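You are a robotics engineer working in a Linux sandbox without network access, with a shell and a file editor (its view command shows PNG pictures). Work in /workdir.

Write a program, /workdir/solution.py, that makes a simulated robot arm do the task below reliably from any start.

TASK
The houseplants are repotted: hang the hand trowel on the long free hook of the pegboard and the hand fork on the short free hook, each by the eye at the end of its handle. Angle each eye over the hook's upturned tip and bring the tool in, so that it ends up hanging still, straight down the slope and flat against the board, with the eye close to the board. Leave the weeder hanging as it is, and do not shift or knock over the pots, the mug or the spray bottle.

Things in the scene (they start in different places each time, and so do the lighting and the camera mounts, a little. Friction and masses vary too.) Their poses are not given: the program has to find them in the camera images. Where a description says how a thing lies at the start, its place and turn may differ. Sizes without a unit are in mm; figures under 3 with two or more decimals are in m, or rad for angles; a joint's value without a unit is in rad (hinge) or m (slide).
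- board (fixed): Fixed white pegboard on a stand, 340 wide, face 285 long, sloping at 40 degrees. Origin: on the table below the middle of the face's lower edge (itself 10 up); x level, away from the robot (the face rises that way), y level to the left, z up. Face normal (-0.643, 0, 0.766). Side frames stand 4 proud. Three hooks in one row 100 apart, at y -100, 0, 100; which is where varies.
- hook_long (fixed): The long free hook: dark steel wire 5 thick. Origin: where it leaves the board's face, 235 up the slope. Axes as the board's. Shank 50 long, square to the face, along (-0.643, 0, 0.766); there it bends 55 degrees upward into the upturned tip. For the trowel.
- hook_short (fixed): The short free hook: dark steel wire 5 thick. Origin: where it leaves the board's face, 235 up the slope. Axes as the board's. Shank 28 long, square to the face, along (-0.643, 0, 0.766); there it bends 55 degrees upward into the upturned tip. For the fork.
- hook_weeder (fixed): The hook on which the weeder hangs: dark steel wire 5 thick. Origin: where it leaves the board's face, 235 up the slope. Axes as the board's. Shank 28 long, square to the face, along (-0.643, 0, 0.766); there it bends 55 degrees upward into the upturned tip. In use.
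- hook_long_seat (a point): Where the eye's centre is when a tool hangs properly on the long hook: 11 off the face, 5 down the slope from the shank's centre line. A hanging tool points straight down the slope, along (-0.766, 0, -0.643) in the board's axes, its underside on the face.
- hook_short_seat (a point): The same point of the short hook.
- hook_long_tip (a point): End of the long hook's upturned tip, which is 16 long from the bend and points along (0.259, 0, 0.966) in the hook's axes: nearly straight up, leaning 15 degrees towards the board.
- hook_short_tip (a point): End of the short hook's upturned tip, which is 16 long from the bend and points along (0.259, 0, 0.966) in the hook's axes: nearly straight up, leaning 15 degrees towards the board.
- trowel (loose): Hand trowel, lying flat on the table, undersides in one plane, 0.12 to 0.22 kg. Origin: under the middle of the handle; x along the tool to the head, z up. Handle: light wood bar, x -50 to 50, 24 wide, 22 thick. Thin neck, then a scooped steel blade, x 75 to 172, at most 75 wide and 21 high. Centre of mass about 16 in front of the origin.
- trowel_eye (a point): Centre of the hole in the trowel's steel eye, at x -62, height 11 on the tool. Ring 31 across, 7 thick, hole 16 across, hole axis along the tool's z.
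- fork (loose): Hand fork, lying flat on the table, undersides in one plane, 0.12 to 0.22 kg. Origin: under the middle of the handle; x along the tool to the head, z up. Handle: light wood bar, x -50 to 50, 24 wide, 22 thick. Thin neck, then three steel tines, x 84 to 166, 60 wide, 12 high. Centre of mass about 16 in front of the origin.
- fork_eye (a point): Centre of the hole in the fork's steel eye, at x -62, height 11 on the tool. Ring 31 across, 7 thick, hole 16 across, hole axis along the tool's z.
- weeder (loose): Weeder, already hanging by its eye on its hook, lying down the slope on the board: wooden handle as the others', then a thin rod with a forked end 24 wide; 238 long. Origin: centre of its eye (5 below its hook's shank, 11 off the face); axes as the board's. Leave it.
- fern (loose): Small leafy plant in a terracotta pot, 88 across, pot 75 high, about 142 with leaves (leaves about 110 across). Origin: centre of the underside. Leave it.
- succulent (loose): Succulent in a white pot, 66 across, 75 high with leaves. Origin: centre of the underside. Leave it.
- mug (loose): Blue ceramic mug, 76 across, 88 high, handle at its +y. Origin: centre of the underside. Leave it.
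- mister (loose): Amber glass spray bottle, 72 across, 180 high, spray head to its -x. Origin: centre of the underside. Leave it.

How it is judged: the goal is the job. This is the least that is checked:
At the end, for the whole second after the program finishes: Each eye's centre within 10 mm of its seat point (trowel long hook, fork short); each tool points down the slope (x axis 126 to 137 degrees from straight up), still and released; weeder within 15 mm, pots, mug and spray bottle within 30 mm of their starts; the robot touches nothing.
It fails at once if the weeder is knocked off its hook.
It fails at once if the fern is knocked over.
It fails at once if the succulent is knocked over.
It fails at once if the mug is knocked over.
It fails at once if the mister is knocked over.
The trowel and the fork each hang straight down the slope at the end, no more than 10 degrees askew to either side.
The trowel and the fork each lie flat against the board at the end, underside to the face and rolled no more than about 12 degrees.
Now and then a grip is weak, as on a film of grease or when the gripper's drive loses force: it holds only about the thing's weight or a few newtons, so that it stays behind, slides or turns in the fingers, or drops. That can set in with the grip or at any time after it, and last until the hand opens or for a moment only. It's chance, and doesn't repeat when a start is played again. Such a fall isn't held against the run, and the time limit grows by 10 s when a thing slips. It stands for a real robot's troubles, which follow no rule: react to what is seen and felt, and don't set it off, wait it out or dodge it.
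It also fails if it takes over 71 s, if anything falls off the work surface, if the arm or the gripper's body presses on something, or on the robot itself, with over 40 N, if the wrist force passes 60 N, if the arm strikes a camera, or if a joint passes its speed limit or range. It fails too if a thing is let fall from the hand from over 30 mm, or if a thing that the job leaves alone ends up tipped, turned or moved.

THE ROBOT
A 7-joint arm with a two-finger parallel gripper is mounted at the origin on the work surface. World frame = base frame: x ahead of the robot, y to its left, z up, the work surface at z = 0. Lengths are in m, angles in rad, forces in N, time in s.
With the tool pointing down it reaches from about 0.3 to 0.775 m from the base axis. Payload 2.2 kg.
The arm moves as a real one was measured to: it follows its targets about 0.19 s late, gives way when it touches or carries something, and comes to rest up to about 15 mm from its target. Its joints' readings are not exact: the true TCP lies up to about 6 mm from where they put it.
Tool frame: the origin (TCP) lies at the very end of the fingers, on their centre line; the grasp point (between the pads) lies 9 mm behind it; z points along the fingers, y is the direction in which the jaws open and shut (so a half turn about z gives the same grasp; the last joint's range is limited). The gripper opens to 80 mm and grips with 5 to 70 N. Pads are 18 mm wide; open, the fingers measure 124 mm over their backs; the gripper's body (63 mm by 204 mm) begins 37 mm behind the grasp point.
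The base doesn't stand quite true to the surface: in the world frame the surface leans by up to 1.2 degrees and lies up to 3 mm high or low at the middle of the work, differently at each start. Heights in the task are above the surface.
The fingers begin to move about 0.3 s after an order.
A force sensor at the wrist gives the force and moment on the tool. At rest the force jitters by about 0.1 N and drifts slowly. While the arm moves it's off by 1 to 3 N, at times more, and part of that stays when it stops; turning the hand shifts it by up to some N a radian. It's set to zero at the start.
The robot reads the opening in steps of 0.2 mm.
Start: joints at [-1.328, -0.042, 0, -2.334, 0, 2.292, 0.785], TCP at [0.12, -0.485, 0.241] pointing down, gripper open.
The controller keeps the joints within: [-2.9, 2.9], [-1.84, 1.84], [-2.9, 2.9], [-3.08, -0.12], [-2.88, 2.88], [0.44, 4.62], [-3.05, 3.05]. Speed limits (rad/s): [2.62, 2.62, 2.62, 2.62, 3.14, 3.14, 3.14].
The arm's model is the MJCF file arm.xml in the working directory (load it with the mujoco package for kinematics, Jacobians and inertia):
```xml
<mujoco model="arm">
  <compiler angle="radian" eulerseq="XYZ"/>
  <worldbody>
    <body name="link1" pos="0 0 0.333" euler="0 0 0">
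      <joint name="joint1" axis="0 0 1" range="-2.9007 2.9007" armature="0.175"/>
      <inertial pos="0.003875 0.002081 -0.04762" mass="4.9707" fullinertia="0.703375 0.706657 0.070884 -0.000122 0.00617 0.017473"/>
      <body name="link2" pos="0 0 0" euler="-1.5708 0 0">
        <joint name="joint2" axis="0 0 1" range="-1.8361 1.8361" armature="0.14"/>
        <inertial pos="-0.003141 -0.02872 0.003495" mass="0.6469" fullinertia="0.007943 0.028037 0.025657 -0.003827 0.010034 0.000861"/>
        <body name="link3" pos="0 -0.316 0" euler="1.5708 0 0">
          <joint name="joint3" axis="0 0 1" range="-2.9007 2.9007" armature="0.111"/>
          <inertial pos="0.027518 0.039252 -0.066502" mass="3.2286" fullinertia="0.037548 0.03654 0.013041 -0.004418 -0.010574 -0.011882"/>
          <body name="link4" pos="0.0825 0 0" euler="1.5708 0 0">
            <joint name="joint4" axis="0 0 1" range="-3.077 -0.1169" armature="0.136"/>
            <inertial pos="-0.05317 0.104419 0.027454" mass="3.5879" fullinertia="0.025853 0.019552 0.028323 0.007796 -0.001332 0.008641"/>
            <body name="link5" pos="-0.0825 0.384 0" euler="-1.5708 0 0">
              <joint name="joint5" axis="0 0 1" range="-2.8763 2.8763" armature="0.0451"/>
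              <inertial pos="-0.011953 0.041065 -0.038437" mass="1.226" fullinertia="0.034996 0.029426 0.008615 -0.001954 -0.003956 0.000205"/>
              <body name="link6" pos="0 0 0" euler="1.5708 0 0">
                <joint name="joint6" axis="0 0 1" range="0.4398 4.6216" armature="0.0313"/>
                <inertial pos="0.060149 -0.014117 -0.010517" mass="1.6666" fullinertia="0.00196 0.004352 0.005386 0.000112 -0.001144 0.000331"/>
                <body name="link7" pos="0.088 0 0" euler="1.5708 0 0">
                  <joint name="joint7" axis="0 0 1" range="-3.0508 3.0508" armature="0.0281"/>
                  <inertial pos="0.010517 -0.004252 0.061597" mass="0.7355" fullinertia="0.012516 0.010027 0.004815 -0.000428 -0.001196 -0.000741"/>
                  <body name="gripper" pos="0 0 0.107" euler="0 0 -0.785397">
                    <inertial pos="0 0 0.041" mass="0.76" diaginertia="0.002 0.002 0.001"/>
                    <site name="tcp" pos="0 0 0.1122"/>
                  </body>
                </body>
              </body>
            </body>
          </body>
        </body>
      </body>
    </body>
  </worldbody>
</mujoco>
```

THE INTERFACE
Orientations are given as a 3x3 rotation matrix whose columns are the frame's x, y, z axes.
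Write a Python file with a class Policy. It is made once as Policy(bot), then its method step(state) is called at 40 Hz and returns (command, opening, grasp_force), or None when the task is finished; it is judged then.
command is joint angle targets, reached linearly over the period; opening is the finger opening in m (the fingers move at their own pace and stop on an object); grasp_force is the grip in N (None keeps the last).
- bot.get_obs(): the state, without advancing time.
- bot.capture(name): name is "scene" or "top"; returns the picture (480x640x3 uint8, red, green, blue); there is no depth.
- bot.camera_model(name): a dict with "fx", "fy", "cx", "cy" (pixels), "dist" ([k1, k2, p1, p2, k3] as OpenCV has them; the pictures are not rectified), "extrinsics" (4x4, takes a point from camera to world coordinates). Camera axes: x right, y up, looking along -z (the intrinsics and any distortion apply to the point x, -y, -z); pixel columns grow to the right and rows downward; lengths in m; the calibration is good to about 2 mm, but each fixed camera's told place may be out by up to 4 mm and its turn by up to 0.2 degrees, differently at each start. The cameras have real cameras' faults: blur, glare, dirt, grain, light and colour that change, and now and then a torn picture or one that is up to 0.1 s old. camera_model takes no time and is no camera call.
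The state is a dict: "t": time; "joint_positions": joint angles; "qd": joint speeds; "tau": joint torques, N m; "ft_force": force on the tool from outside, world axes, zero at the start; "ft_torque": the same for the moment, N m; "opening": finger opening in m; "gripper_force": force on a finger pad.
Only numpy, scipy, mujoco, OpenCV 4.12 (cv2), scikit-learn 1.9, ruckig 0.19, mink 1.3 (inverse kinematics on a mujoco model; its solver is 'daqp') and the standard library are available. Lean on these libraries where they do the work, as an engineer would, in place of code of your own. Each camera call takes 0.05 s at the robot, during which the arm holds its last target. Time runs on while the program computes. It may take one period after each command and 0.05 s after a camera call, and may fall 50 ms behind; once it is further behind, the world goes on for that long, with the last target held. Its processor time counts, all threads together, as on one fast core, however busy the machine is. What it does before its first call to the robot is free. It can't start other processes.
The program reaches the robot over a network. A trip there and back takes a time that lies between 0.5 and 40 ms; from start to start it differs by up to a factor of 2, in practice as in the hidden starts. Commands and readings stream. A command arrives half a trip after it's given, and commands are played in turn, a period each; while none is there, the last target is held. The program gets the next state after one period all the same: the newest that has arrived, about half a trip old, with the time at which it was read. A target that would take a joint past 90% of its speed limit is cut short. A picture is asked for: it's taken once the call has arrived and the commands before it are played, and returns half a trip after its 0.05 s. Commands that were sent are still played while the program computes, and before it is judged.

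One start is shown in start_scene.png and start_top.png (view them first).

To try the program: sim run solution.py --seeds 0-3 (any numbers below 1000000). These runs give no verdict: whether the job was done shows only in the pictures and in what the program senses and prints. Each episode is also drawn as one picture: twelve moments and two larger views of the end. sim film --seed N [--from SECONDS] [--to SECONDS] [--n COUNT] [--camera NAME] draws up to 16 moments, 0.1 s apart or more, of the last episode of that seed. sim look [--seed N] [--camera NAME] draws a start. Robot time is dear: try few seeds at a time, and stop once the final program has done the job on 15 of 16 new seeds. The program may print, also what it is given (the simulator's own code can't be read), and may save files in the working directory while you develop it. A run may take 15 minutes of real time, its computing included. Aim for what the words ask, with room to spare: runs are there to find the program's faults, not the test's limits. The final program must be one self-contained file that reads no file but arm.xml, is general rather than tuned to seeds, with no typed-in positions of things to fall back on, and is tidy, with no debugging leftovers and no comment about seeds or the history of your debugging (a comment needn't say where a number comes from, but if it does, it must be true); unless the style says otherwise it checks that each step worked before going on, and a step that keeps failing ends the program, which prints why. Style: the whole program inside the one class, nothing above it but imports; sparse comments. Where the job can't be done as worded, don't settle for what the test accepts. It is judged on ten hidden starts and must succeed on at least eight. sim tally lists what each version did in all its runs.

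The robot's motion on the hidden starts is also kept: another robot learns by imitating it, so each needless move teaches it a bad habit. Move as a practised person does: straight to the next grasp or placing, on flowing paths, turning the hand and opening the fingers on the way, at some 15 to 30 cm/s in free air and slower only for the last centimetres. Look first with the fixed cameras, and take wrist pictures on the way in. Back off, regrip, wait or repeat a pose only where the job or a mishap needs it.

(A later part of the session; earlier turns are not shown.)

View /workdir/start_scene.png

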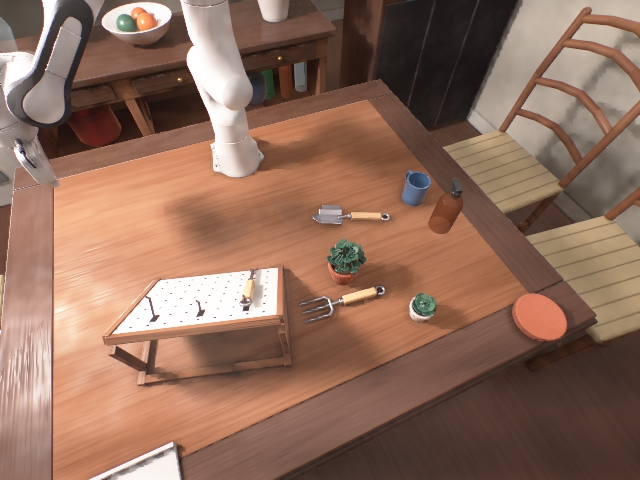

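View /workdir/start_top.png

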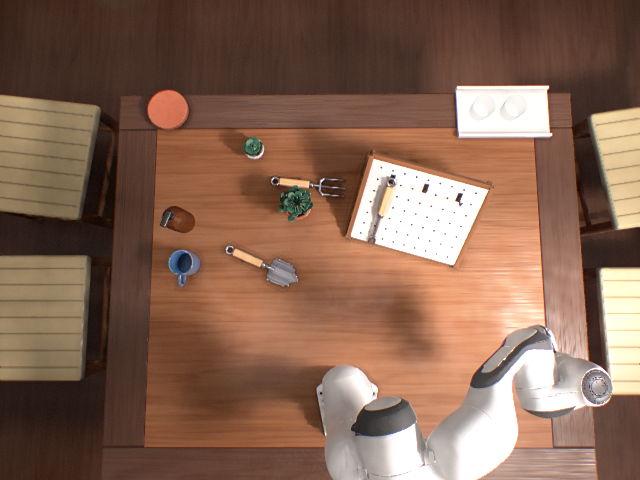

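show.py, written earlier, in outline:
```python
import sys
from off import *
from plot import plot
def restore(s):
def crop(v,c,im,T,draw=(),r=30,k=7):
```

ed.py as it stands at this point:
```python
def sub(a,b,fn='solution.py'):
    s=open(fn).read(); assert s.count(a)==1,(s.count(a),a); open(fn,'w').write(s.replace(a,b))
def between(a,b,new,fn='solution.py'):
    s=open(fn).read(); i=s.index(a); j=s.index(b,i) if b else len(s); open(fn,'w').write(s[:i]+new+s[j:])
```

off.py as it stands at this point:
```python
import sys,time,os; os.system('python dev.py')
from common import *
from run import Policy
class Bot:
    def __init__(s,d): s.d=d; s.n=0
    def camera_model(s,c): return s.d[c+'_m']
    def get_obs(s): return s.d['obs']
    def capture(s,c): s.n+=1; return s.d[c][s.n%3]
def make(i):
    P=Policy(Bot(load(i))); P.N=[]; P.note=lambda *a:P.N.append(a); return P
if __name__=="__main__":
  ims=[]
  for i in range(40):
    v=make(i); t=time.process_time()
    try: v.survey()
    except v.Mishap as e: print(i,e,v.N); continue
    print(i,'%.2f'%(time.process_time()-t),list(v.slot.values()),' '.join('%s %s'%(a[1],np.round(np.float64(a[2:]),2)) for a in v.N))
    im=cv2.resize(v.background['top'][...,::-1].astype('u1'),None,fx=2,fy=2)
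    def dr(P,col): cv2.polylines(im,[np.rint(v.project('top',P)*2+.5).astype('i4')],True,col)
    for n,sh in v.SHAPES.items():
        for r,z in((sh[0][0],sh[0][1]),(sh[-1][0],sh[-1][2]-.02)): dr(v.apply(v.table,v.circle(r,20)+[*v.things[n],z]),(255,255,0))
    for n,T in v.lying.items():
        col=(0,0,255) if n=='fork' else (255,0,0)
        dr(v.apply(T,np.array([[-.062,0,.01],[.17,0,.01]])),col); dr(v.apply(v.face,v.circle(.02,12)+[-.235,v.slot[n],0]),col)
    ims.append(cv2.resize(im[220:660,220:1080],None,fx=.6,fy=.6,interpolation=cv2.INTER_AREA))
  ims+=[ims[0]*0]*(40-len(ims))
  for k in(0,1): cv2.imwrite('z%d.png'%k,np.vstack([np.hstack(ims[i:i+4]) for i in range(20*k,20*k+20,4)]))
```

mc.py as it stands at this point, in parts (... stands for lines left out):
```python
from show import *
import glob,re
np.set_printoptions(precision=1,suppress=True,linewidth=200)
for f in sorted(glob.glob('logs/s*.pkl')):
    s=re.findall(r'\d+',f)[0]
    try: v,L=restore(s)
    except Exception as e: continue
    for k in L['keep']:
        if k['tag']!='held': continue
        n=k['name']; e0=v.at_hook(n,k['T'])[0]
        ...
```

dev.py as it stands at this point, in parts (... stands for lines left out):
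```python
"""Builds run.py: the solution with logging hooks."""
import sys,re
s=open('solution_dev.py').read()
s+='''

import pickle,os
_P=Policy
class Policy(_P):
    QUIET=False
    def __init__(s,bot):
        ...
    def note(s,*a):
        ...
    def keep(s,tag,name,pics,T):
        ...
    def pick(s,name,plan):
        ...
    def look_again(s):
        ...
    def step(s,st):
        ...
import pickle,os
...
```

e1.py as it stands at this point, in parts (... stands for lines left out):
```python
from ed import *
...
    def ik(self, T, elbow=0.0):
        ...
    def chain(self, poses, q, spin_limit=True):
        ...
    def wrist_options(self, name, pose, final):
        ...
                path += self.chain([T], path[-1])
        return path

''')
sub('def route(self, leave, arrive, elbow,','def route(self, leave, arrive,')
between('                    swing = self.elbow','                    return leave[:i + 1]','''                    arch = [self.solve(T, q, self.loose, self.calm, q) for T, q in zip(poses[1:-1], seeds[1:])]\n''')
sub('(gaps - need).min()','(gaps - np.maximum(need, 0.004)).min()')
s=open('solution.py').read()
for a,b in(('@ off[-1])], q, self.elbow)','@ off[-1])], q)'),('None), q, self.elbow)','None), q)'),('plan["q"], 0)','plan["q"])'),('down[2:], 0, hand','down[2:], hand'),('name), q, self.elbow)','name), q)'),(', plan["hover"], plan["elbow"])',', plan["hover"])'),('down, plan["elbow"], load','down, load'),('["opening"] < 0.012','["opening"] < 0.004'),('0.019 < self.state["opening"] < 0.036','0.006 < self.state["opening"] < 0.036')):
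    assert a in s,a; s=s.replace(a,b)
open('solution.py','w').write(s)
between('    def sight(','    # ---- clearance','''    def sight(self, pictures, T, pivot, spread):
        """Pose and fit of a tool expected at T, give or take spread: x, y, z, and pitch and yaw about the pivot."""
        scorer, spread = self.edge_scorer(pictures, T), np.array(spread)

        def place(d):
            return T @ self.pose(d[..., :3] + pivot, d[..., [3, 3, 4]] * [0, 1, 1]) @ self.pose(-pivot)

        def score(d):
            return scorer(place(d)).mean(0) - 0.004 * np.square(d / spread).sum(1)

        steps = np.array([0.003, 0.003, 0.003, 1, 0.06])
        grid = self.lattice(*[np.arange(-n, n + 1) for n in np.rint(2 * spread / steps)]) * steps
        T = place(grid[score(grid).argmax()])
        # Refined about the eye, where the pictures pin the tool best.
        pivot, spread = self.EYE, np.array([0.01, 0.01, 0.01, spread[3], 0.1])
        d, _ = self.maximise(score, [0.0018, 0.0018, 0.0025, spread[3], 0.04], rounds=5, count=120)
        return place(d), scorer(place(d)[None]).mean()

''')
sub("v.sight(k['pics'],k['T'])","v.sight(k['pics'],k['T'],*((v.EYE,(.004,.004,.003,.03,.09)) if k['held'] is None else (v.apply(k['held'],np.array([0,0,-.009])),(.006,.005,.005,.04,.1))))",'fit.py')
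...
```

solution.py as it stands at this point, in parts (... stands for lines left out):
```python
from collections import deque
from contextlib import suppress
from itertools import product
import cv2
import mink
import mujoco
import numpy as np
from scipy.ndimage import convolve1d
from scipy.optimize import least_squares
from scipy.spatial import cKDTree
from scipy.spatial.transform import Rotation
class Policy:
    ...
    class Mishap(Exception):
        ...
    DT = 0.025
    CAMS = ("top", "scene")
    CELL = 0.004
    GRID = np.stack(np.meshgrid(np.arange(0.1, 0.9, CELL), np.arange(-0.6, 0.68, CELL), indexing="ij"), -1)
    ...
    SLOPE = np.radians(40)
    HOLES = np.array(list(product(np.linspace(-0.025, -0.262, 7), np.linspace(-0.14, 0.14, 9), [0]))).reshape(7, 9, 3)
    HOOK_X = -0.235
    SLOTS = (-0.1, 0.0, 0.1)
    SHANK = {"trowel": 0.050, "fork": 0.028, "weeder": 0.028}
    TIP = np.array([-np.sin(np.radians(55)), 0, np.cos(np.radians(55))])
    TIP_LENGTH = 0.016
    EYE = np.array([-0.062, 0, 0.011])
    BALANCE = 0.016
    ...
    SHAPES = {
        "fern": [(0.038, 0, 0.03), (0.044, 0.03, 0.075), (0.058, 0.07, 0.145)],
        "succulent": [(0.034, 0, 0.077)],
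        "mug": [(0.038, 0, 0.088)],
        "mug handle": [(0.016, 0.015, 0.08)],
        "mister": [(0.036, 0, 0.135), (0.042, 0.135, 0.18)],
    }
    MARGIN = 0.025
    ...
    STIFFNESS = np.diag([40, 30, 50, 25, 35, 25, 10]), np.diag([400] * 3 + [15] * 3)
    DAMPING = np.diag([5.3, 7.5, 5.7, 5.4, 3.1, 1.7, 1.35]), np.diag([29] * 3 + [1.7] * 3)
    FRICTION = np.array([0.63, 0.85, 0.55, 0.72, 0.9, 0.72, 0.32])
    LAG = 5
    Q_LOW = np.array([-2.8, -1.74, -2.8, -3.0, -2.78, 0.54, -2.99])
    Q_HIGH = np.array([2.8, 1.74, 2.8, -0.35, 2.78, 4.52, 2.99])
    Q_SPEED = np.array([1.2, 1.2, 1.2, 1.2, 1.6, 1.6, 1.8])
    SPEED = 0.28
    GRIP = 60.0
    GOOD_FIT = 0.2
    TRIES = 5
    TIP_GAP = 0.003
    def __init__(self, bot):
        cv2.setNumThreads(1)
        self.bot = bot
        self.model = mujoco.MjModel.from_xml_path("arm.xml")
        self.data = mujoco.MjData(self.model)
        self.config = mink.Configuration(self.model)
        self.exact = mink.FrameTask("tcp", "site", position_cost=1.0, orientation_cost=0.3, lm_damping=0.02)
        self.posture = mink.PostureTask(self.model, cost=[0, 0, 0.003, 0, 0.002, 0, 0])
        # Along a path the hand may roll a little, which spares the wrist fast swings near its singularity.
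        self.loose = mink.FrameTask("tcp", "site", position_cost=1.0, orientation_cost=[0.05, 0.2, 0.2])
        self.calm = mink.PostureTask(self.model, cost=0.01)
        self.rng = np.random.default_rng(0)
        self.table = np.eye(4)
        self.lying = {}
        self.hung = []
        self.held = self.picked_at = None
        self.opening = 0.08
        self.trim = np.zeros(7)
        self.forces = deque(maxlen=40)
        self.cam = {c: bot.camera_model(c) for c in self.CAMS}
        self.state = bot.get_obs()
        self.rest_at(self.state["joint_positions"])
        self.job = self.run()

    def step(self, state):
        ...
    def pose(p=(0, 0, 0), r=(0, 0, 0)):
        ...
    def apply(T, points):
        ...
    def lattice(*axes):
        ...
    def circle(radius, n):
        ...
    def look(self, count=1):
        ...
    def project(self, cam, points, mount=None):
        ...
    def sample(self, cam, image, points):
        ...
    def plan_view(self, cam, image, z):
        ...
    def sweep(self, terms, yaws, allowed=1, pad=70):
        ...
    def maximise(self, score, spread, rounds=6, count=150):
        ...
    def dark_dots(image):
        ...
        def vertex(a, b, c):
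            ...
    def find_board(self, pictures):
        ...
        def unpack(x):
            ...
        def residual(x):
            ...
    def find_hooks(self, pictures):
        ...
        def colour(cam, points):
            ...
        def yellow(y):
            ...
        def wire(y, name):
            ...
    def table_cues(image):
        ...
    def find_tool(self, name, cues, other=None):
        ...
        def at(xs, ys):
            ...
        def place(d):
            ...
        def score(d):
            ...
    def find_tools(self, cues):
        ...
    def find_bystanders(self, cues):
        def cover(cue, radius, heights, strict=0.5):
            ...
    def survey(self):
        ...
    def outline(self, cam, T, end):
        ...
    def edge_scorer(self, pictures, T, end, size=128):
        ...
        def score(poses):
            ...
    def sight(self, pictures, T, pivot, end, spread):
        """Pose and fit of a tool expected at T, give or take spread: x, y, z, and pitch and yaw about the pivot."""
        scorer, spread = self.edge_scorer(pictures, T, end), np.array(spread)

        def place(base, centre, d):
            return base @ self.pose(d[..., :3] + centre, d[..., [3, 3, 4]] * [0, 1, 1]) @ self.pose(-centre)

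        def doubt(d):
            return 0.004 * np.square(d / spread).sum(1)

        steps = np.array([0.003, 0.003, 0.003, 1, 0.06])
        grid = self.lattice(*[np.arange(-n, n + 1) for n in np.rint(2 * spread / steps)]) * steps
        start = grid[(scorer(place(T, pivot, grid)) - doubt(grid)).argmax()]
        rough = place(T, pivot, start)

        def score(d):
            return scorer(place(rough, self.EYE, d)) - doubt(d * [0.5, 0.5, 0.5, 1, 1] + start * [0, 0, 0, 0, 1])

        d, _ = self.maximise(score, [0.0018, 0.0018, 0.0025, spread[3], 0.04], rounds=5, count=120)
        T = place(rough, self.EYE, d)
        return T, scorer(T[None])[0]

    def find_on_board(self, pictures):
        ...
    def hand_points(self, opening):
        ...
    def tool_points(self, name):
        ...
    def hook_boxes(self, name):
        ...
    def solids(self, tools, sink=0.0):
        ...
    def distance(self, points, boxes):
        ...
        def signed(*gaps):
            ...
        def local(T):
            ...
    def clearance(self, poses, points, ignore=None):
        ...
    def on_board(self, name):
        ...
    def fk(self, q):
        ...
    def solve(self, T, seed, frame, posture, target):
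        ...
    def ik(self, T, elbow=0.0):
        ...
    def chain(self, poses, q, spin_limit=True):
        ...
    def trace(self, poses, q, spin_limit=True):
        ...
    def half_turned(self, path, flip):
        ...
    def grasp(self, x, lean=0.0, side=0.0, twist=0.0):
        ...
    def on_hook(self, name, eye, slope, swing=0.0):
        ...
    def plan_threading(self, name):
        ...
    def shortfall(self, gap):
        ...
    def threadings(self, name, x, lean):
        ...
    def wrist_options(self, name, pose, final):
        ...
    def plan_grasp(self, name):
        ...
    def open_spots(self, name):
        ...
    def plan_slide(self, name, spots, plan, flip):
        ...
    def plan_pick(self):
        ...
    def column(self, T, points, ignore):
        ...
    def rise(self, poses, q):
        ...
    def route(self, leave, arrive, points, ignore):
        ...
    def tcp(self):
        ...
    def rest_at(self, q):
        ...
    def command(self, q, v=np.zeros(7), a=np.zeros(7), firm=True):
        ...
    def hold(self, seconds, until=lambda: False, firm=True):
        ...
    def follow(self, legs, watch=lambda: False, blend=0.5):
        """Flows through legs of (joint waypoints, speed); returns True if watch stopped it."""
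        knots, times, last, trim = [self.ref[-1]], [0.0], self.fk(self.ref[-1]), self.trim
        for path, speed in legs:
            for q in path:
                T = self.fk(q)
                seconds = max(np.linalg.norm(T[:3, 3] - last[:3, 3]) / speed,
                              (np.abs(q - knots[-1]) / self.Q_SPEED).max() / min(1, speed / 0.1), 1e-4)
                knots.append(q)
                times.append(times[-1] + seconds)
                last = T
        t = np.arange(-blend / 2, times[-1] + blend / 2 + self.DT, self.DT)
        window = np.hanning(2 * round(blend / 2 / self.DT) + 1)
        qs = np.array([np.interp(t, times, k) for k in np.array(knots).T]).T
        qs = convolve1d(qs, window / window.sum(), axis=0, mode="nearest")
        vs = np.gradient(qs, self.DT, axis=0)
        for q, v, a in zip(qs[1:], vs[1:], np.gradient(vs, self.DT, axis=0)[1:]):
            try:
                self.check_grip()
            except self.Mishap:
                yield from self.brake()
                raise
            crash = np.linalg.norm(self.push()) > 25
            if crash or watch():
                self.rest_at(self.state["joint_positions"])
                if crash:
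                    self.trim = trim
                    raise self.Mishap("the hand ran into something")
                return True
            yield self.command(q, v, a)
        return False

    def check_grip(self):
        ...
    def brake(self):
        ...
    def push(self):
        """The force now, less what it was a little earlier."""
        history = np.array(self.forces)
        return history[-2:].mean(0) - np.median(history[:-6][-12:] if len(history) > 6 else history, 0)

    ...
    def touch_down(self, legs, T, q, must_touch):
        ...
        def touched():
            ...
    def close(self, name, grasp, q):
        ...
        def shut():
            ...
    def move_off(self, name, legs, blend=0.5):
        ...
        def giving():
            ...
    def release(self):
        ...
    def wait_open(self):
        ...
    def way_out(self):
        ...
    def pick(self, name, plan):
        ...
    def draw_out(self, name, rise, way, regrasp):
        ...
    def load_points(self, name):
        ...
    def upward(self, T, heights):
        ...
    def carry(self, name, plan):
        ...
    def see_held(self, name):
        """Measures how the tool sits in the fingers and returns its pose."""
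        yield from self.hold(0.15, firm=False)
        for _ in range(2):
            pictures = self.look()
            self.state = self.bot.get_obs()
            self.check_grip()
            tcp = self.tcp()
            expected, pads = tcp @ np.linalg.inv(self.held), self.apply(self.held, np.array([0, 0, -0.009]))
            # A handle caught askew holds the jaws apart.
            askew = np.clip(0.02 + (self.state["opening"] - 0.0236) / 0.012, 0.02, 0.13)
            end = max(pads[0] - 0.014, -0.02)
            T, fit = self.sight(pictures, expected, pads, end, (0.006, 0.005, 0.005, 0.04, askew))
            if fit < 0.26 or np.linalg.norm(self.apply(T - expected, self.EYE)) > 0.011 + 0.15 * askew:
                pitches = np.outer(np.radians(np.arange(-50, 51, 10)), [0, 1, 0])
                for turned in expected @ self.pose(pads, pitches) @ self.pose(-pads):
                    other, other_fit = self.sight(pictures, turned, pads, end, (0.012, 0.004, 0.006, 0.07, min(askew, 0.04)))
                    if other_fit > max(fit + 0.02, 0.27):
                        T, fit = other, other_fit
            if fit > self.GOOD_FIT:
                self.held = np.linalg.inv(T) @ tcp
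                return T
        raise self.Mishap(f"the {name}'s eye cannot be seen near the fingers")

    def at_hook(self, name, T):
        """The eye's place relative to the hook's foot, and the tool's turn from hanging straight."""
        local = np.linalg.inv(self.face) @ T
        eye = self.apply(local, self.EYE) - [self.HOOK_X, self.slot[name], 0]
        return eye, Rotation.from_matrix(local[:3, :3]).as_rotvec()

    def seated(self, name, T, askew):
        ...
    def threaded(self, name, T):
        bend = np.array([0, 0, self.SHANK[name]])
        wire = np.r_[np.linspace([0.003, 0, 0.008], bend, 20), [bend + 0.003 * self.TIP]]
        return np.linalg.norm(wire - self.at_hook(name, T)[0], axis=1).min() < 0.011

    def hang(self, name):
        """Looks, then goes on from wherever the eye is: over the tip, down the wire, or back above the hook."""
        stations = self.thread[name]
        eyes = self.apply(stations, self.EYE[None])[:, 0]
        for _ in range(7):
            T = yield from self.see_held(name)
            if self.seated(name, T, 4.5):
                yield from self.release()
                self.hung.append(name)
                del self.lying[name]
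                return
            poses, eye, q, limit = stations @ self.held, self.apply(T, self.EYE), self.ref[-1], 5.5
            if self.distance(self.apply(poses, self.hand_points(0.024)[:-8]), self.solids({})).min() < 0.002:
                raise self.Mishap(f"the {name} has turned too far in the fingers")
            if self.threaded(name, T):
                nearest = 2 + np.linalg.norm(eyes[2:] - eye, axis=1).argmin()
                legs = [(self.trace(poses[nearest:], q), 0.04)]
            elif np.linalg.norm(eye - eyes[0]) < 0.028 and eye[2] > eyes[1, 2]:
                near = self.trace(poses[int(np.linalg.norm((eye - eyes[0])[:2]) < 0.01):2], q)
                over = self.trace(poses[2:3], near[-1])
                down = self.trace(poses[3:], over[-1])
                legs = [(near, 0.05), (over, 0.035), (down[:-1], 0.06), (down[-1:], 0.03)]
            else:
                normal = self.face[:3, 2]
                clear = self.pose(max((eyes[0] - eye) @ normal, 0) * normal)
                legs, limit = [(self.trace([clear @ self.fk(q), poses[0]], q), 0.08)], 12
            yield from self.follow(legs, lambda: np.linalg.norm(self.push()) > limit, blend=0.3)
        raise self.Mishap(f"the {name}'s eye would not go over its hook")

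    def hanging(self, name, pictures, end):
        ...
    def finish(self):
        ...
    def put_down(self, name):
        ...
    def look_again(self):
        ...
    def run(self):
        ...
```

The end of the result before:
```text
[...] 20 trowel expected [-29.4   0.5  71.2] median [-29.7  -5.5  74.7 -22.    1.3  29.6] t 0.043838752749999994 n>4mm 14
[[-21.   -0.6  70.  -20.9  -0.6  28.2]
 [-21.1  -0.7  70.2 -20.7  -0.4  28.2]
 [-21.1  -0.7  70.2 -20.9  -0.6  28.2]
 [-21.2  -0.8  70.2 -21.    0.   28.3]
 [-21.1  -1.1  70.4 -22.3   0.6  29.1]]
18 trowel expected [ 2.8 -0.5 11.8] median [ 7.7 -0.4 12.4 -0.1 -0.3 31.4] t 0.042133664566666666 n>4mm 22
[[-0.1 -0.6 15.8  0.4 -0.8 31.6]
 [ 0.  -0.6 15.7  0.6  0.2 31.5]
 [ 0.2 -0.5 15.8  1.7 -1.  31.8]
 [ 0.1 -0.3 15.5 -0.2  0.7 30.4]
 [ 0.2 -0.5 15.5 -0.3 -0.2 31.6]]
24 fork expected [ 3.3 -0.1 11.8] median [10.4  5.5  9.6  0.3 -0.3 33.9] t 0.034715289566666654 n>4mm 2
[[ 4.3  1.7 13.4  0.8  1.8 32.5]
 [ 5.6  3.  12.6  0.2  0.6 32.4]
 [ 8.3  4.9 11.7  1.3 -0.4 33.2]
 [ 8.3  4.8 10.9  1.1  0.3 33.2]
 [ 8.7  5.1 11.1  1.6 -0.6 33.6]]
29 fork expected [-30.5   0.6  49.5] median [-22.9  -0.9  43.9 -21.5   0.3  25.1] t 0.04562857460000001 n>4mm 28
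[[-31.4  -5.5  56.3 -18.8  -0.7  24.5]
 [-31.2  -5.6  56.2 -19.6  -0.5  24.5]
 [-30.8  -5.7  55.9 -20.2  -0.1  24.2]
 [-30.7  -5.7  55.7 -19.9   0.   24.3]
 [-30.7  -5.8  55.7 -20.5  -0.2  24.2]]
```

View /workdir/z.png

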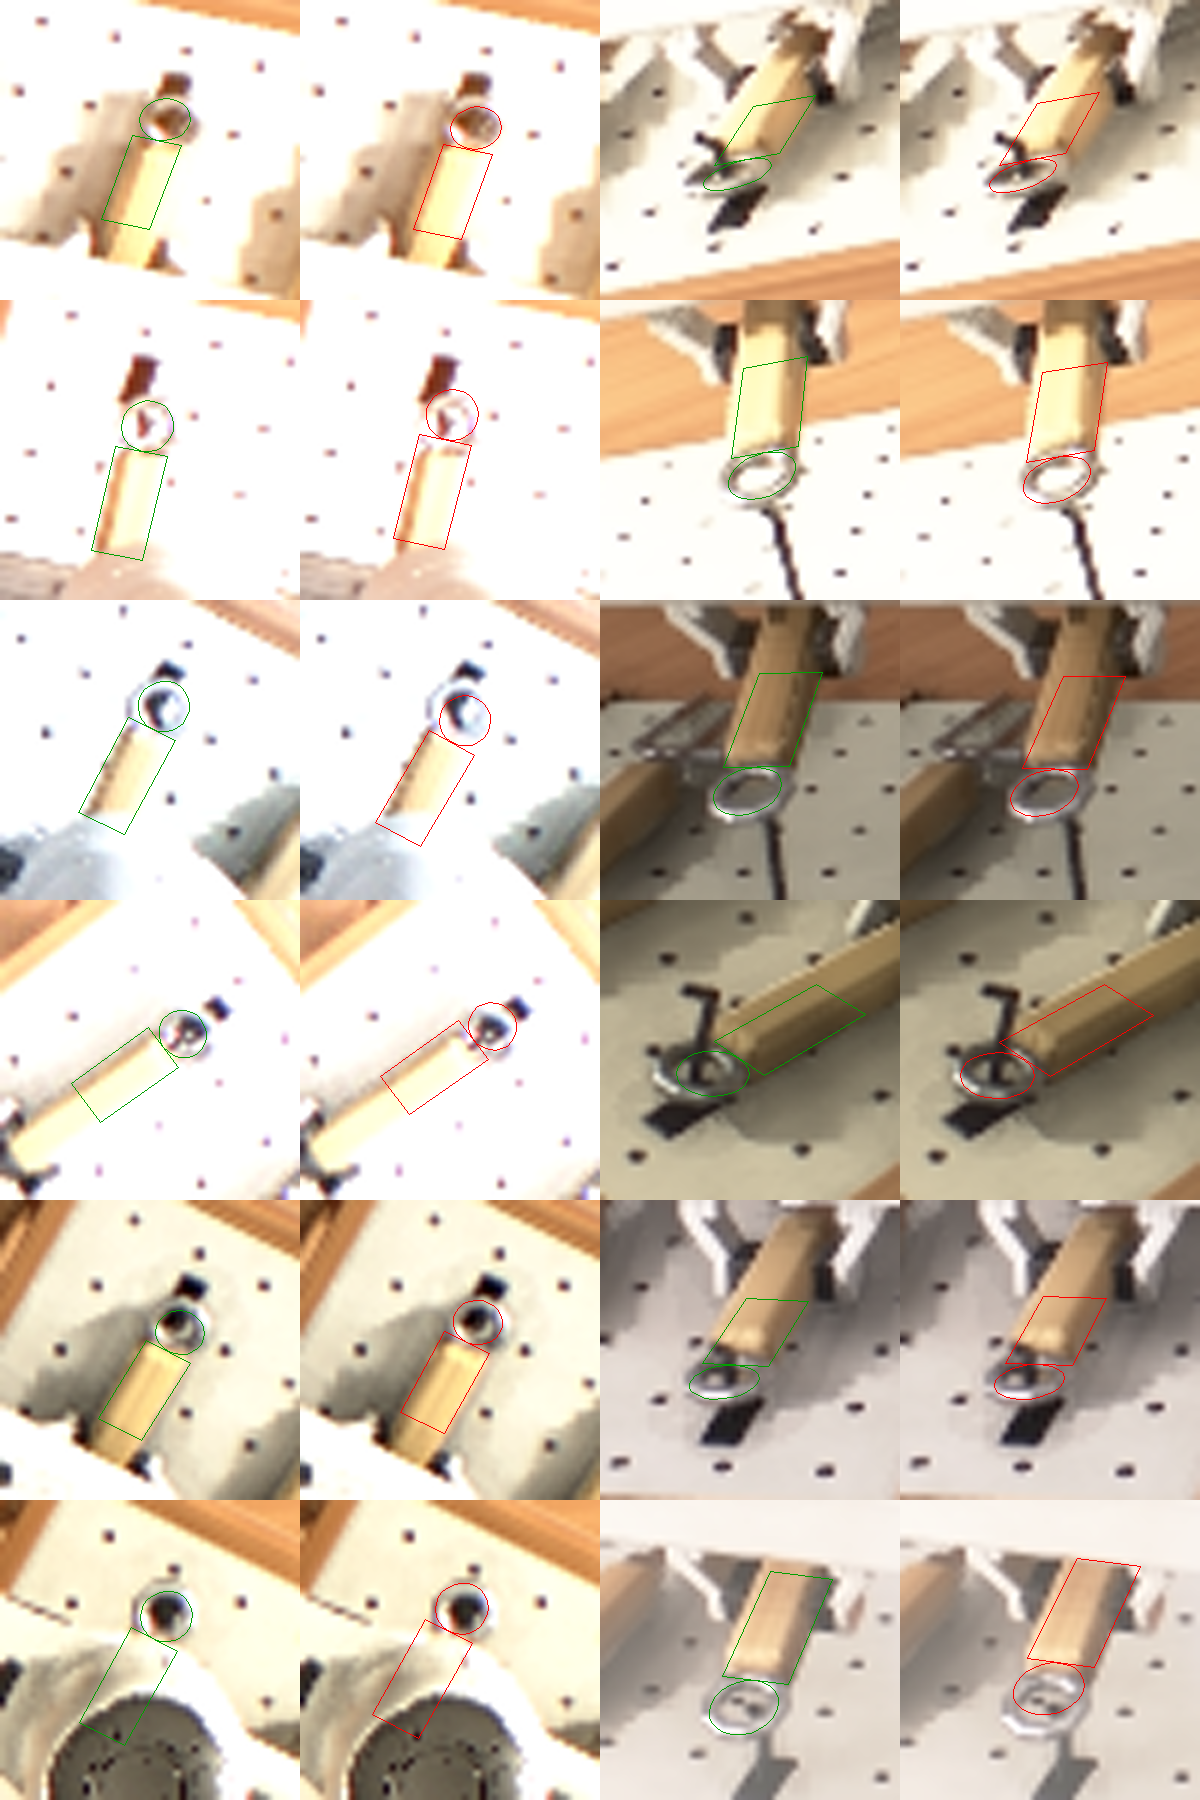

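```bash
cd /workdir && export OMP_NUM_THREADS=1 && cat > mc3.py <<'P'
from show import *
import glob,re
np.set_printoptions(precision=1,suppress=True,linewidth=200)
taus=[1e-4,.008,.015,.025,.04]
def est(v,P,E,pivot,end,spread):
    T,fit=v.sight(P,E,pivot,end,spread); sc=v.edge_scorer(P,E,end); out=[]
    g=v.lattice(*[np.arange(-5,6)*.002]*3); poses=T@v.pose(g); s=sc(poses)
    d=v.apply(np.linalg.inv(E)@T,v.EYE)-v.EYE+g
    s=s-.004*np.square(d/np.array(spread[:3])).sum(1)
    for tau in taus:
        w=np.exp((s-s.max())/tau); out.append(T@v.pose(w@g/w.sum()) if tau>1e-3 else T)
    return out,fit
H=[];S=[];C=[];names=[]
for f in sorted(glob.glob('logs/s*.pkl')):
    s=re.findall(r'\d+',f)[0]; v,L=restore(s); prev=None
    for k in L['keep']:
        if k['tag'] not in('held','hung'): continue
        n=k['name']; P={c:p.astype('f4') for c,p in k['pics'].items()}; R=[]
        for i in range(6):
            if k['tag']=='hung':
                E=k['T']@v.pose(v.rng.normal(0,.004,3)); o,fit=est(v,P,E,v.EYE,.02,(.006,.005,.005,.03,.12))
            else:
                pads=v.apply(k['held'],np.array([0,0,-.009])); E=k['T']@v.pose(v.rng.normal(0,.002,3)); o,fit=est(v,P,E,pads,max(pads[0]-.014,-.02),(.006,.005,.005,.04,.02))
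            R.append([v.at_hook(n,T)[0]*1e3 for T in o]); 
        R=np.array(R)
        if fit<.24: prev=None; continue
        if k['tag']=='hung': H.append(R-[5.3,0,11]); continue
        S.append(R-R.mean(0))
        G=np.array([v.apply(np.linalg.inv(k['tcp'])@v.face,r/1e3+[v.HOOK_X,v.slot[n],0])*1e3 for r in R])
        if v.at_hook(n,k['T'])[0][2]<.025:
            if prev is not None and prev[0]==n: C.append(G-prev[1]); names.append(s+n)
            prev=None
        else: prev=(n,G)
for nm,X in(('hung error',H),('scatter',S),('hover-seat',C)):
    X=np.concatenate(X); m=X.mean(0); d=np.linalg.norm(X,axis=-1); print(nm,len(X),'rms',np.sqrt((d**2).mean(0)),'p95',np.percentile(d,95,axis=0),'max',d.max(0),'mean',m[0],m[3])
P
python mc3.py
```

```text
hung error 222 rms [3.9 3.  2.9 3.  3.1] p95 [6.7 5.2 5.  5.1 5.3] max [13.7  9.9  9.8 10.7 11.6] mean [ 0.9  0.8 -0.7] [ 1.1  0.5 -0.3]
scatter 390 rms [1.3 0.9 1.  1.  1.1] p95 [3.3 1.7 1.9 2.  2.3] max [10.5  3.5  4.4  5.7  6.9] mean [-0.  0. -0.] [-0.  0.  0.]
hover-seat 192 rms [5.4 4.4 4.5 4.5 4.4] p95 [9.7 7.  7.6 7.6 7.5] max [17.  11.9 13.9 14.9 15.4] mean [ 0.5 -0.1 -0. ] [-0.1 -0.2  0.1]
```

```bash
cd /workdir && export OMP_NUM_THREADS=1 && python - <<'P'
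from ed import sub,between
sub('''        T = place(rough, self.EYE, d)
        return T, scorer(T[None])[0]
''','''        best = place(rough, self.EYE, d)
        # The ring's inner and outer edges pass for each other; the truth lies between such rival fits.
        shifts = self.lattice(*[np.arange(-4, 5) * 0.0025] * 3, [0], [0])
        away = np.r_[self.apply(np.linalg.inv(T) @ best, self.EYE) - self.EYE, 0, 0]
        weights = np.exp((scorer(place(best, self.EYE, shifts)) - doubt(away + shifts)) / 0.01)
        return place(best, self.EYE, weights @ shifts / weights.sum()), scorer(best[None])[0]
''')
between('''        for _ in range(2):
            pictures = self.look()
''','''    def at_hook''','''        for count in (1, 3):
            pictures = self.look(count)
            self.state = self.bot.get_obs()
            self.check_grip()
            tcp = self.tcp()
            expected, pads = tcp @ np.linalg.inv(self.held), self.apply(self.held, np.array([0, 0, -0.009]))
            # A handle caught askew holds the jaws apart.
            askew = np.clip(0.02 + (self.state["opening"] - 0.0236) / 0.012, 0.02, 0.13)
            end = max(pads[0] - 0.014, -0.02)
            T, fit = self.sight(pictures, expected, pads, end, (0.006, 0.005, 0.005, 0.04, askew))
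            if fit > 0.26 and np.linalg.norm(self.apply(T - expected, self.EYE)) < 0.011 + 0.15 * askew:
                break
        else:
            pitches = np.outer(np.radians(np.arange(-50, 51, 10)), [0, 1, 0])
            for turned in expected @ self.pose(pads, pitches) @ self.pose(-pads):
                other, other_fit = self.sight(pictures, turned, pads, end, (0.012, 0.004, 0.006, 0.07, min(askew, 0.04)))
                if other_fit > max(fit + 0.02, 0.27):
                    T, fit = other, other_fit
        if fit < self.GOOD_FIT:
            raise self.Mishap(f"the {name}'s eye cannot be seen near the fingers")
        self.held = np.linalg.inv(T) @ tcp
        return T

''')
sub("axis=1).min() < 0.011","axis=1).min() < 0.0125")
sub("for _ in range(7):","for _ in range(10):")
sub("deque(maxlen=40)","deque(maxlen=18)")
sub('''np.median(history[:-6][-12:] if len(history) > 6 else history, 0)''','''np.median(history[:12], 0)''')
sub('''        vs = np.gradient(qs, self.DT, axis=0)
''','''        vs = np.gradient(qs, self.DT, axis=0)
        self.forces.extend([self.state["ft_force"]] * self.forces.maxlen)
''')
P
cat > dev.py.new <<'P'
P
python - <<'P'
s=open('dev.py').read()
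s=s.replace("s=open('solution_dev.py').read()","""s=open('solution.py').read()
def hook(a,b):
    global s
    assert s.count(a)==1,a; s=s.replace(a,b+a)
hook('            # A handle caught askew','            self.keep("held", name, pictures, expected)\\n')
hook('        if fit < self.GOOD_FIT:\\n','        self.note("seen", name, count, fit, self.apply(T - expected, self.EYE) * 1e3, self.at_hook(name, T)[0] * 1e3, np.degrees(self.at_hook(name, T)[1]))\\n')
hook('        return fit > self.GOOD_FIT and','        self.keep("hung", name, pictures, seat); self.note("hung", name, fit, self.at_hook(name, T)[0] * 1e3, np.degrees(self.at_hook(name, T)[1]))\\n')
hook('                if crash:\\n','                self.note("stopped", self.push())\\n')
hook('        return name, plans[name]\\n','        self.note("grasp", name, plans[name]["cost"], bool(plans[name]["slide"]))\\n')
""")
open('dev.py','w').write(s)
P
rm dev.py.new; python dev.py; python -m pyflakes solution.py; python mc.py | awk '{print}' | cut -c1-130; cat dry.py | head -50
```

```text
103 trow hover [-21.8  -4.3  74.5 -21.3   0.8  32.1] range [4.6 0.9 1.9 3.7 2.  2.5] 
103 trow seat  [ 3.4 -0.3 14.9 -0.6 -0.2 30.7] range [2.4 1.4 3.4 2.5 3.1 0.6] seated 1.00
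103 fork hover [-24.3  -6.3  48.7 -22.5   1.3  30.6] range [1.9 1.4 1.1 2.5 2.  1.2] 
103 fork seat  [ 5.9 -0.4 12.4 -0.1 -0.4 30.1] range [3.5 3.7 2.6 4.  2.9 1. ] seated 1.00
16 fork hover [-27.3  -4.2  46.9 -21.7   0.4  34.9] range [1.7 1.5 2.5 3.4 2.1 1.7] 
16 fork seat  [ 4.5 -2.  14.1  0.9  0.1 34.6] range [2.7 1.8 2.4 3.6 2.7 1.5] seated 1.00
16 trow hover [-27.   -0.2  70.5 -21.7   0.4  33.7] range [1.  1.  0.9 2.5 1.4 0.3] 
16 trow seat  [ 4.8  3.8 11.3  0.6 -0.6 31.1] range [1.3 1.7 1.6 3.7 2.1 0.5] seated 1.00
17 fork hover [-23.6  -9.3  46.9 -21.2   0.5  40.5] range [1.7 0.6 1.  3.4 1.7 0.7] 
17 fork seat  [ 3.8  1.6 14.1 -1.2  0.2 34. ] range [2.1 1.  2.7 3.1 2.6 2. ] seated 1.00
17 trow hover [-27.9  -6.5  67.9 -20.4   0.6  38.4] range [1.5 0.4 0.8 2.  1.4 0.8] 
17 trow seat  [ 6.1  0.2 11.5  0.2  0.2 35.7] range [1.8 0.9 1.6 3.2 1.8 0.7] seated 1.00
18 fork hover [-27.3  -2.   48.7 -21.6   0.2  29.1] range [2.7 2.5 2.9 3.3 2.  0.6] 
18 fork seat  [ 3.7  1.4 13.4  0.6 -0.2 33.2] range [2.6 1.7 2.8 2.6 2.6 0.8] seated 1.00
18 trow hover [-28.4   2.   70.2 -21.7   0.7  32.7] range [1.  1.5 0.9 2.  1.7 1. ] 
18 trow seat  [ 4.8 -0.4 13.2 -0.1 -0.6 31.4] range [2.8 1.4 2.2 3.3 2.1 2.4] seated 1.00
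19 trow hover [-27.4   0.9  68.4 -21.3   0.2  32.9] range [1.9 1.2 2.  3.6 2.  0.6] 
19 trow seat  [ 4.6  3.  10.1  0.5 -0.3 36.3] range [1.8 2.3 2.4 2.4 3.  0.7] seated 1.00
19 fork hover [-21.2   0.8  49.5 -21.2  -0.1  33.6] range [0.6 0.7 1.  2.4 2.7 0.5] 
19 fork seat  [ 2.6  5.7 11.2  0.4 -0.4 36.6] range [1.  1.5 1.6 2.3 1.9 0.4] seated 1.00
20 fork hover [-28.3  13.4  51.5 -17.6  -1.4  36.1] range [2.7 1.9 1.5 3.3 2.7 2.5] 
20 fork seat  [ 3.4  1.6 12.2  1.3 -0.6 36.9] range [2.4 2.2 2.1 2.5 3.2 0.9] seated 1.00
20 trow hover [-28.1  -4.6  73.6 -21.9   1.6  30.1] range [3.2 2.8 1.7 2.5 3.3 3.2] 
20 trow seat  [ 0.4  1.3 14.2  0.2  0.2 30.2] range [2.  1.4 2.  2.1 2.4 1. ] seated 1.00
21 trow hover [-21.7  -6.1  72.6 -21.2  -0.1  32. ] range [1.3 1.1 1.4 3.2 2.1 0.6] 
21 trow seat  [ 4.1  5.1 11.   0.6 -0.4 33.6] range [1.5 1.6 2.1 2.6 2.6 0.4] seated 1.00
21 fork hover [-28.1  -4.1  50.5 -21.6   0.6  34.6] range [0.9 1.  0.9 3.1 2.2 0.5] 
21 fork seat  [ 2.2  3.9 11.4  0.8 -0.4 34.2] range [1.2 1.7 2.  3.  2.4 0.8] seated 1.00
22 trow hover [-27.9  -1.3  72.4 -21.2   0.3  31.2] range [1.6 1.  1.5 3.5 2.1 1. ] 
22 fork hover [-25.   -1.7  51.2 -20.9   0.2  31. ] range [1.8 1.1 2.8 3.1 2.5 0.7] 
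22 fork seat  [ 7.   2.7 11.1  0.6  0.1 30.7] range [1.3 1.  1.  2.3 2.  0.8] seated 1.00
23 fork hover [-28.   -2.3  50.3 -21.    0.6  36.4] range [2.5 0.8 1.9 3.7 1.6 0.8] 
23 fork seat  [ 4.6  1.4 13.4  0.2  0.2 34.2] range [2.9 2.4 2.7 2.4 3.1 0.8] seated 1.00
23 trow hover [-23.4  15.   73.9 -21.1  -0.9  28.4] range [1.9 4.  2.2 3.2 2.7 4.3] 
23 trow seat  [ 3.5  1.9 12.9  1.6 -0.6 35.4] range [1.3 1.2 1.5 3.  2.4 2.4] seated 1.00
24 trow hover [-22.2  -3.9  73.6 -21.2   0.3  39.8] range [1.3 1.1 1.  3.9 1.8 1.1] 
24 trow seat  [ 5.2  3.8 13.  -0.1 -0.3 33.9] range [1.9 2.  2.6 2.4 2.8 0.6] seated 1.00
24 fork hover [-24.8  -3.8  50.2 -22.3   0.7  32.2] range [1.9 1.2 1.6 3.1 1.7 0.7] 
24 fork seat  [ 8.1  4.4 11.9  0.2 -0.4 33.9] range [2.3 2.  2.1 3.1 2.4 2. ] seated 1.00
24 fork hover [-26.6  -4.2  44.3 -22.2   0.4  34.7] range [2.5 1.5 6.4 3.6 2.8 2.5] 
24 fork seat  [ 0.3  4.8  9.7 -0.5 -0.  36.3] range [2.  2.  2.1 4.8 3.5 1.1] seated 1.00
25 fork hover [-16.7  -7.7  53.7 -21.2  -0.1  21.3] range [4.5 2.  7.8 4.4 2.8 2.8] 
25 trow hover [-22.4   0.6  72.5 -22.3   0.3  34.5] range [0.8 0.9 1.1 2.6 2.6 0.7] 
25 trow seat  [ 2.6  4.7 11.9 -0.3  0.1 33.8] range [1.1 2.2 1.7 2.9 2.3 0.8] seated 1.00
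26 fork hover [-20.   -8.5  53.6 -20.3   0.   23.4] range [3.3 1.5 4.4 5.6 1.9 0.6] 
26 trow hover [-16.2  -2.5  73.2 -21.7  -0.8  37.2] range [1.6 1.1 1.  2.8 2.8 0.6] 
26 trow seat  [ 5.  -1.  12.   1.5  0.4 30.5] range [2.  1.4 1.5 2.9 3.2 1.6] seated 1.00
27 trow hover [-24.9  -2.   68.9 -20.9   1.   36. ] range [3.4 1.3 5.2 3.8 1.3 1.7] 
27 trow seat  [ 5.1 -0.8 12.4 -0.1  0.4 35. ] range [3.2 1.6 2.3 2.9 2.5 1.6] seated 1.00
27 fork hover [-27.2  -5.9  47.4 -22.1   1.1  36.7] range [1.1 0.9 1.2 2.7 1.5 0.6] 
27 fork seat  [ 5.8 -0.5 12.2 -0.3 -0.  33.6] range [1.8 1.8 2.1 2.  2.1 0.6] seated 1.00
28 trow hover [-20.7  -6.2  71.9 -21.5   0.5  37.5] range [0.9 0.8 0.7 3.4 1.8 1.4] 
28 trow seat  [ 3.8 -0.5 11.8  0.6  0.4 33.6] range [2.1 2.1 2.2 2.4 2.7 0.8] seated 1.00
28 fork hover [-23.1  -3.4  46.3 -21.6   0.7  26.9] range [1.3 1.1 1.7 2.3 2.2 0.5] 
28 fork seat  [ 7.   2.1 14.8 -0.3 -0.  31.8] range [1.7 1.5 1.7 2.2 2.2 0.3] seated 1.00
29 trow hover [-23.6  -5.7  69.6 -21.1   0.3  29.5] range [2.2 2.1 1.4 3.2 2.2 0.6] 
29 trow seat  [ 2.6  1.4 12.4  0.9  0.  29.1] range [3.1 2.6 2.8 3.5 3.  0.7] seated 1.00
29 fork hover [-27.7   0.5  52.5 -20.9  -0.    4.6] range [5.6 8.8 7.2 2.4 2.6 2. ] 
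29 fork hover [-25.3  -2.1  47.6 -21.6   0.2  25.2] range [4.1 2.2 6.4 3.5 2.6 2.2] 
29 fork seat  [ 4.9  2.4 14.2  0.2  0.3 29. ] range [2.3 2.4 2.5 2.9 3.7 1.3] seated 1.00
34 trow hover [-31.5  -1.8  72.8 -21.2   0.2  35.1] range [1.8 1.3 1.5 3.  2.2 1. ] 
34 trow seat  [ 4.1  2.3 11.1  1.  -0.4 32.9] range [2.  2.4 3.4 2.4 3.  0.5] seated 1.00
34 fork hover [-24.5   0.3  49.9 -21.4   0.6  33.3] range [0.9 0.7 1.7 2.7 1.8 1.3] 
34 fork seat  [ 4.3  1.6 13.   0.4  0.5 37.6] range [2.4 1.3 2.4 2.6 1.9 0.8] seated 1.00
38 trow hover [-27.8   1.2  70.1 -22.2 -22.7  34.7] range [2.  0.8 1.7 4.1 2.  1.9] 
38 trow seat  [ 4.   1.4 12.2 -0.6 -0.1 34.3] range [2.2 0.8 3.3 2.5 2.6 1.5] seated 1.00
38 fork hover [-20.9  -0.9  50.6 -22.1   0.7  34.9] range [0.6 0.5 0.8 2.7 2.  0.7] 
38 fork seat  [ 6.1  3.3 10.5 -0.2  0.2 32.3] range [1.7 1.9 1.5 2.9 2.5 0.9] seated 1.00
from off import *
from twin import Arm
import multiprocessing as mp,io,contextlib
def dry(i,shuffle=None):
    P=make(i); P.QUIET=True; st=dict(P.state); a=Arm(st['joint_positions'],np.random.default_rng(i),5); o=.08; oq=[.08]*12
    P.keep=lambda *a:None
    P.sight=lambda pics,T,*a,**k:(T,1.); P.bot.get_obs=lambda:P.state
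    P.sight_held=lambda name,*a,**k:P.tcp()@np.linalg.inv(P.held)
    if shuffle: shuffle(P)
    t=0; cpu=[]; worst={}; buf=io.StringIO(); vmax=0; prev=st['joint_positions']
    while t<70:
        c=time.process_time()
        with contextlib.redirect_stdout(buf): r=P.step(st)
        c=time.process_time()-c
        if c>.03: cpu.append(round(c,2))
        if r is None: break
        vmax=max(vmax,(abs(r[0]-prev)*40/[2.62,2.62,2.62,2.62,3.14,3.14,3.14]).max()); prev=r[0]
        q=a.step(r[0]); T=P.fk(q); t+=.025
        z=P.apply(np.linalg.inv(P.table)@T,np.array([[.009,0,0],[-.009,0,0]]))[:,2].min(); a.F[2]=max(0,-z)*8000
        oq=oq[1:]+[r[1]]; o=max(.024,o+np.clip(oq[0]-o,-.0025,.0025))
        st=dict(st,t=t,joint_positions=q,opening=o,ft_force=a.F.copy(),gripper_force=60)
        h=P.apply(T,P.hand_points(o)); w=P.distance(h,P.solids({})[:1] if T[2,3]<.06 else []).min(); worst['hand']=min(worst.get('hand',1),w)
        if P.held is not None and T[2,3]>.02: worst['tool']=min(worst.get('tool',1),P.distance(P.apply(T@np.linalg.inv(P.held),P.tool_points([n for n in P.N if n[0]=='grasp'][-1][1] if not hasattr(P,'name') else P.name)),[]).min())
    N=' | '.join(' '.join(str(x if isinstance(x,str) else np.round(x,3)) for x in n[1:]) for n in P.N if n[0] in('grasp','slide') or n[0]=='thread' and n[3] or n[0]=='route' and n[2]<0)
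    N+=str([n[1:] for n in P.N if n[0]=='blocked'])
    return '%d t=%.1f v=%.2f %s cpu%s %s %s'%(i,t,vmax,{k:int(v*1e3) for k,v in worst.items()},cpu,N,buf.getvalue())
if __name__=="__main__":
    with mp.Pool(4) as p: print('\n'.join(p.map(dry,range(40))))
```

```bash
cd /workdir && md5sum solution.py; sim run solution.py --seeds 104-107
```

```text
3a7110cf7dfc18d676411efc93bc673f  solution.py
seed 104: ran (29.71 s, 0.72 s of it while the program computed)
  peaks (forces smoothed over 0.04 s; joint_speed as a share of its limit): {'wrist_N': 8.27, 'joint_speed': 0.46}
  printed:
    Both tools are hanging.
seed 105: ran (4.01 s, 0.47 s of it while the program computed)
  peaks (forces smoothed over 0.04 s; joint_speed as a share of its limit): {'wrist_N': 0.07, 'joint_speed': 0.0}
  printed:
    0.0 s: the free hooks were not found
    0.0 s: the free hooks were not found
    0.0 s: the free hooks were not found
    0.0 s: the free hooks were not found
    0.0 s: the free hooks were not found
    Giving up after 5 tries.
seed 106: ran (27.46 s, 1.05 s of it while the program computed)
  peaks (forces smoothed over 0.04 s; joint_speed as a share of its limit): {'wrist_N': 10.54, 'joint_speed': 0.57}
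  printed:
    Both tools are hanging.
seed 107: ran (28.66 s, 0.56 s of it while the program computed)
  peaks (forces smoothed over 0.04 s; joint_speed as a share of its limit): {'wrist_N': 9.44, 'joint_speed': 0.46}
  printed:
    Both tools are hanging.
seed 104 drawn, picture: /workdir/pics/film_73_104.png
seed 106 drawn, picture: /workdir/pics/film_73_106.png
seed 107 drawn, picture: /workdir/pics/film_73_107.png
4 run
```

```bash
cd /workdir && cat cap.py common.py; ls caps | head -3; sim look --seed 105 --camera scene
```

```text
import pickle
class Policy:
    def __init__(s,bot):
        d={'obs':bot.get_obs()}
        for n in('top','scene'):
            d[n+'_m']=bot.camera_model(n); d[n]=[bot.capture(n) for _ in range(3)]
        k='%.6f'%d['top_m']['extrinsics'][0,3]; print('key',k)
        pickle.dump(d,open('caps/k%s.pkl'%k,'wb'))
    def step(s,st): return None
import pickle,cv2,numpy as np
from scipy.spatial.transform import Rotation as Rot
def load(i): return pickle.load(open('caps/s%d.pkl'%i,'rb'))
def proj(m,P):
    T=m['extrinsics']; p=(P-T[:3,3])@T[:3,:3]
    x=p[...,0]/-p[...,2]; y=p[...,1]/p[...,2]; r=x*x+y*y; k=1+m['dist'][0]*r+m['dist'][1]*r*r
    return np.stack([m['fx']*x*k+m['cx'],m['fy']*y*k+m['cy']],-1)
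s0.pkl
s1.pkl
s10.pkl
picture: /workdir/pics/look_2.png
```

```bash
cd /workdir && export OMP_NUM_THREADS=1 && cat > cap.sh <<'E'
sim run cap.py --seeds $1 > o.txt; python - <<'P'
import re,os
for s,k in re.findall(r'seed (\d+): (?:(?!seed \d).)*?key (\S+)',open('o.txt').read(),re.S): os.rename('caps/k%s.pkl'%k,'caps/s%s.pkl'%s)
P
E
bash cap.sh 105; cat > hk.py <<'P'
from off import *
v=make(105); P=v.look(3); v.find_board(P); print(v.face.round(3))
o=[]
for c in v.CAMS:
    im=cv2.resize(P[c][...,::-1].astype('u1'),None,fx=4,fy=4,interpolation=cv2.INTER_CUBIC)
    for u in v.project(c,v.apply(v.face,v.HOLES.reshape(-1,3))): cv2.circle(im,tuple(np.rint(u*4+1.5).astype(int)),7,(0,160,0))
    for y in v.SLOTS:
        for n,col in(('trowel',(255,0,0)),('fork',(0,0,255))):
            b=np.array([v.HOOK_X,y,v.SHANK[n]])
            for u in v.project(c,v.apply(v.face,b+np.outer([0,.015],v.TIP))): cv2.circle(im,tuple(np.rint(u*4+1.5).astype(int)),2,col,-1)
    u=np.rint(v.project(c,v.apply(v.face,np.array([-.14,0,0])))*4).astype(int); o.append(np.pad(im,((400,400),(500,500),(0,0)))[u[1]:u[1]+800,u[0]+50:u[0]+950])
cv2.imwrite('z.png',np.hstack(o))
P
python hk.py
```

View /workdir/z.png

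```text
[[-0.576 -0.667 -0.474  0.407]
 [ 0.512 -0.745  0.426 -0.188]
 [-0.637  0.003  0.771 -0.001]
 [ 0.     0.     0.     1.   ]]
```

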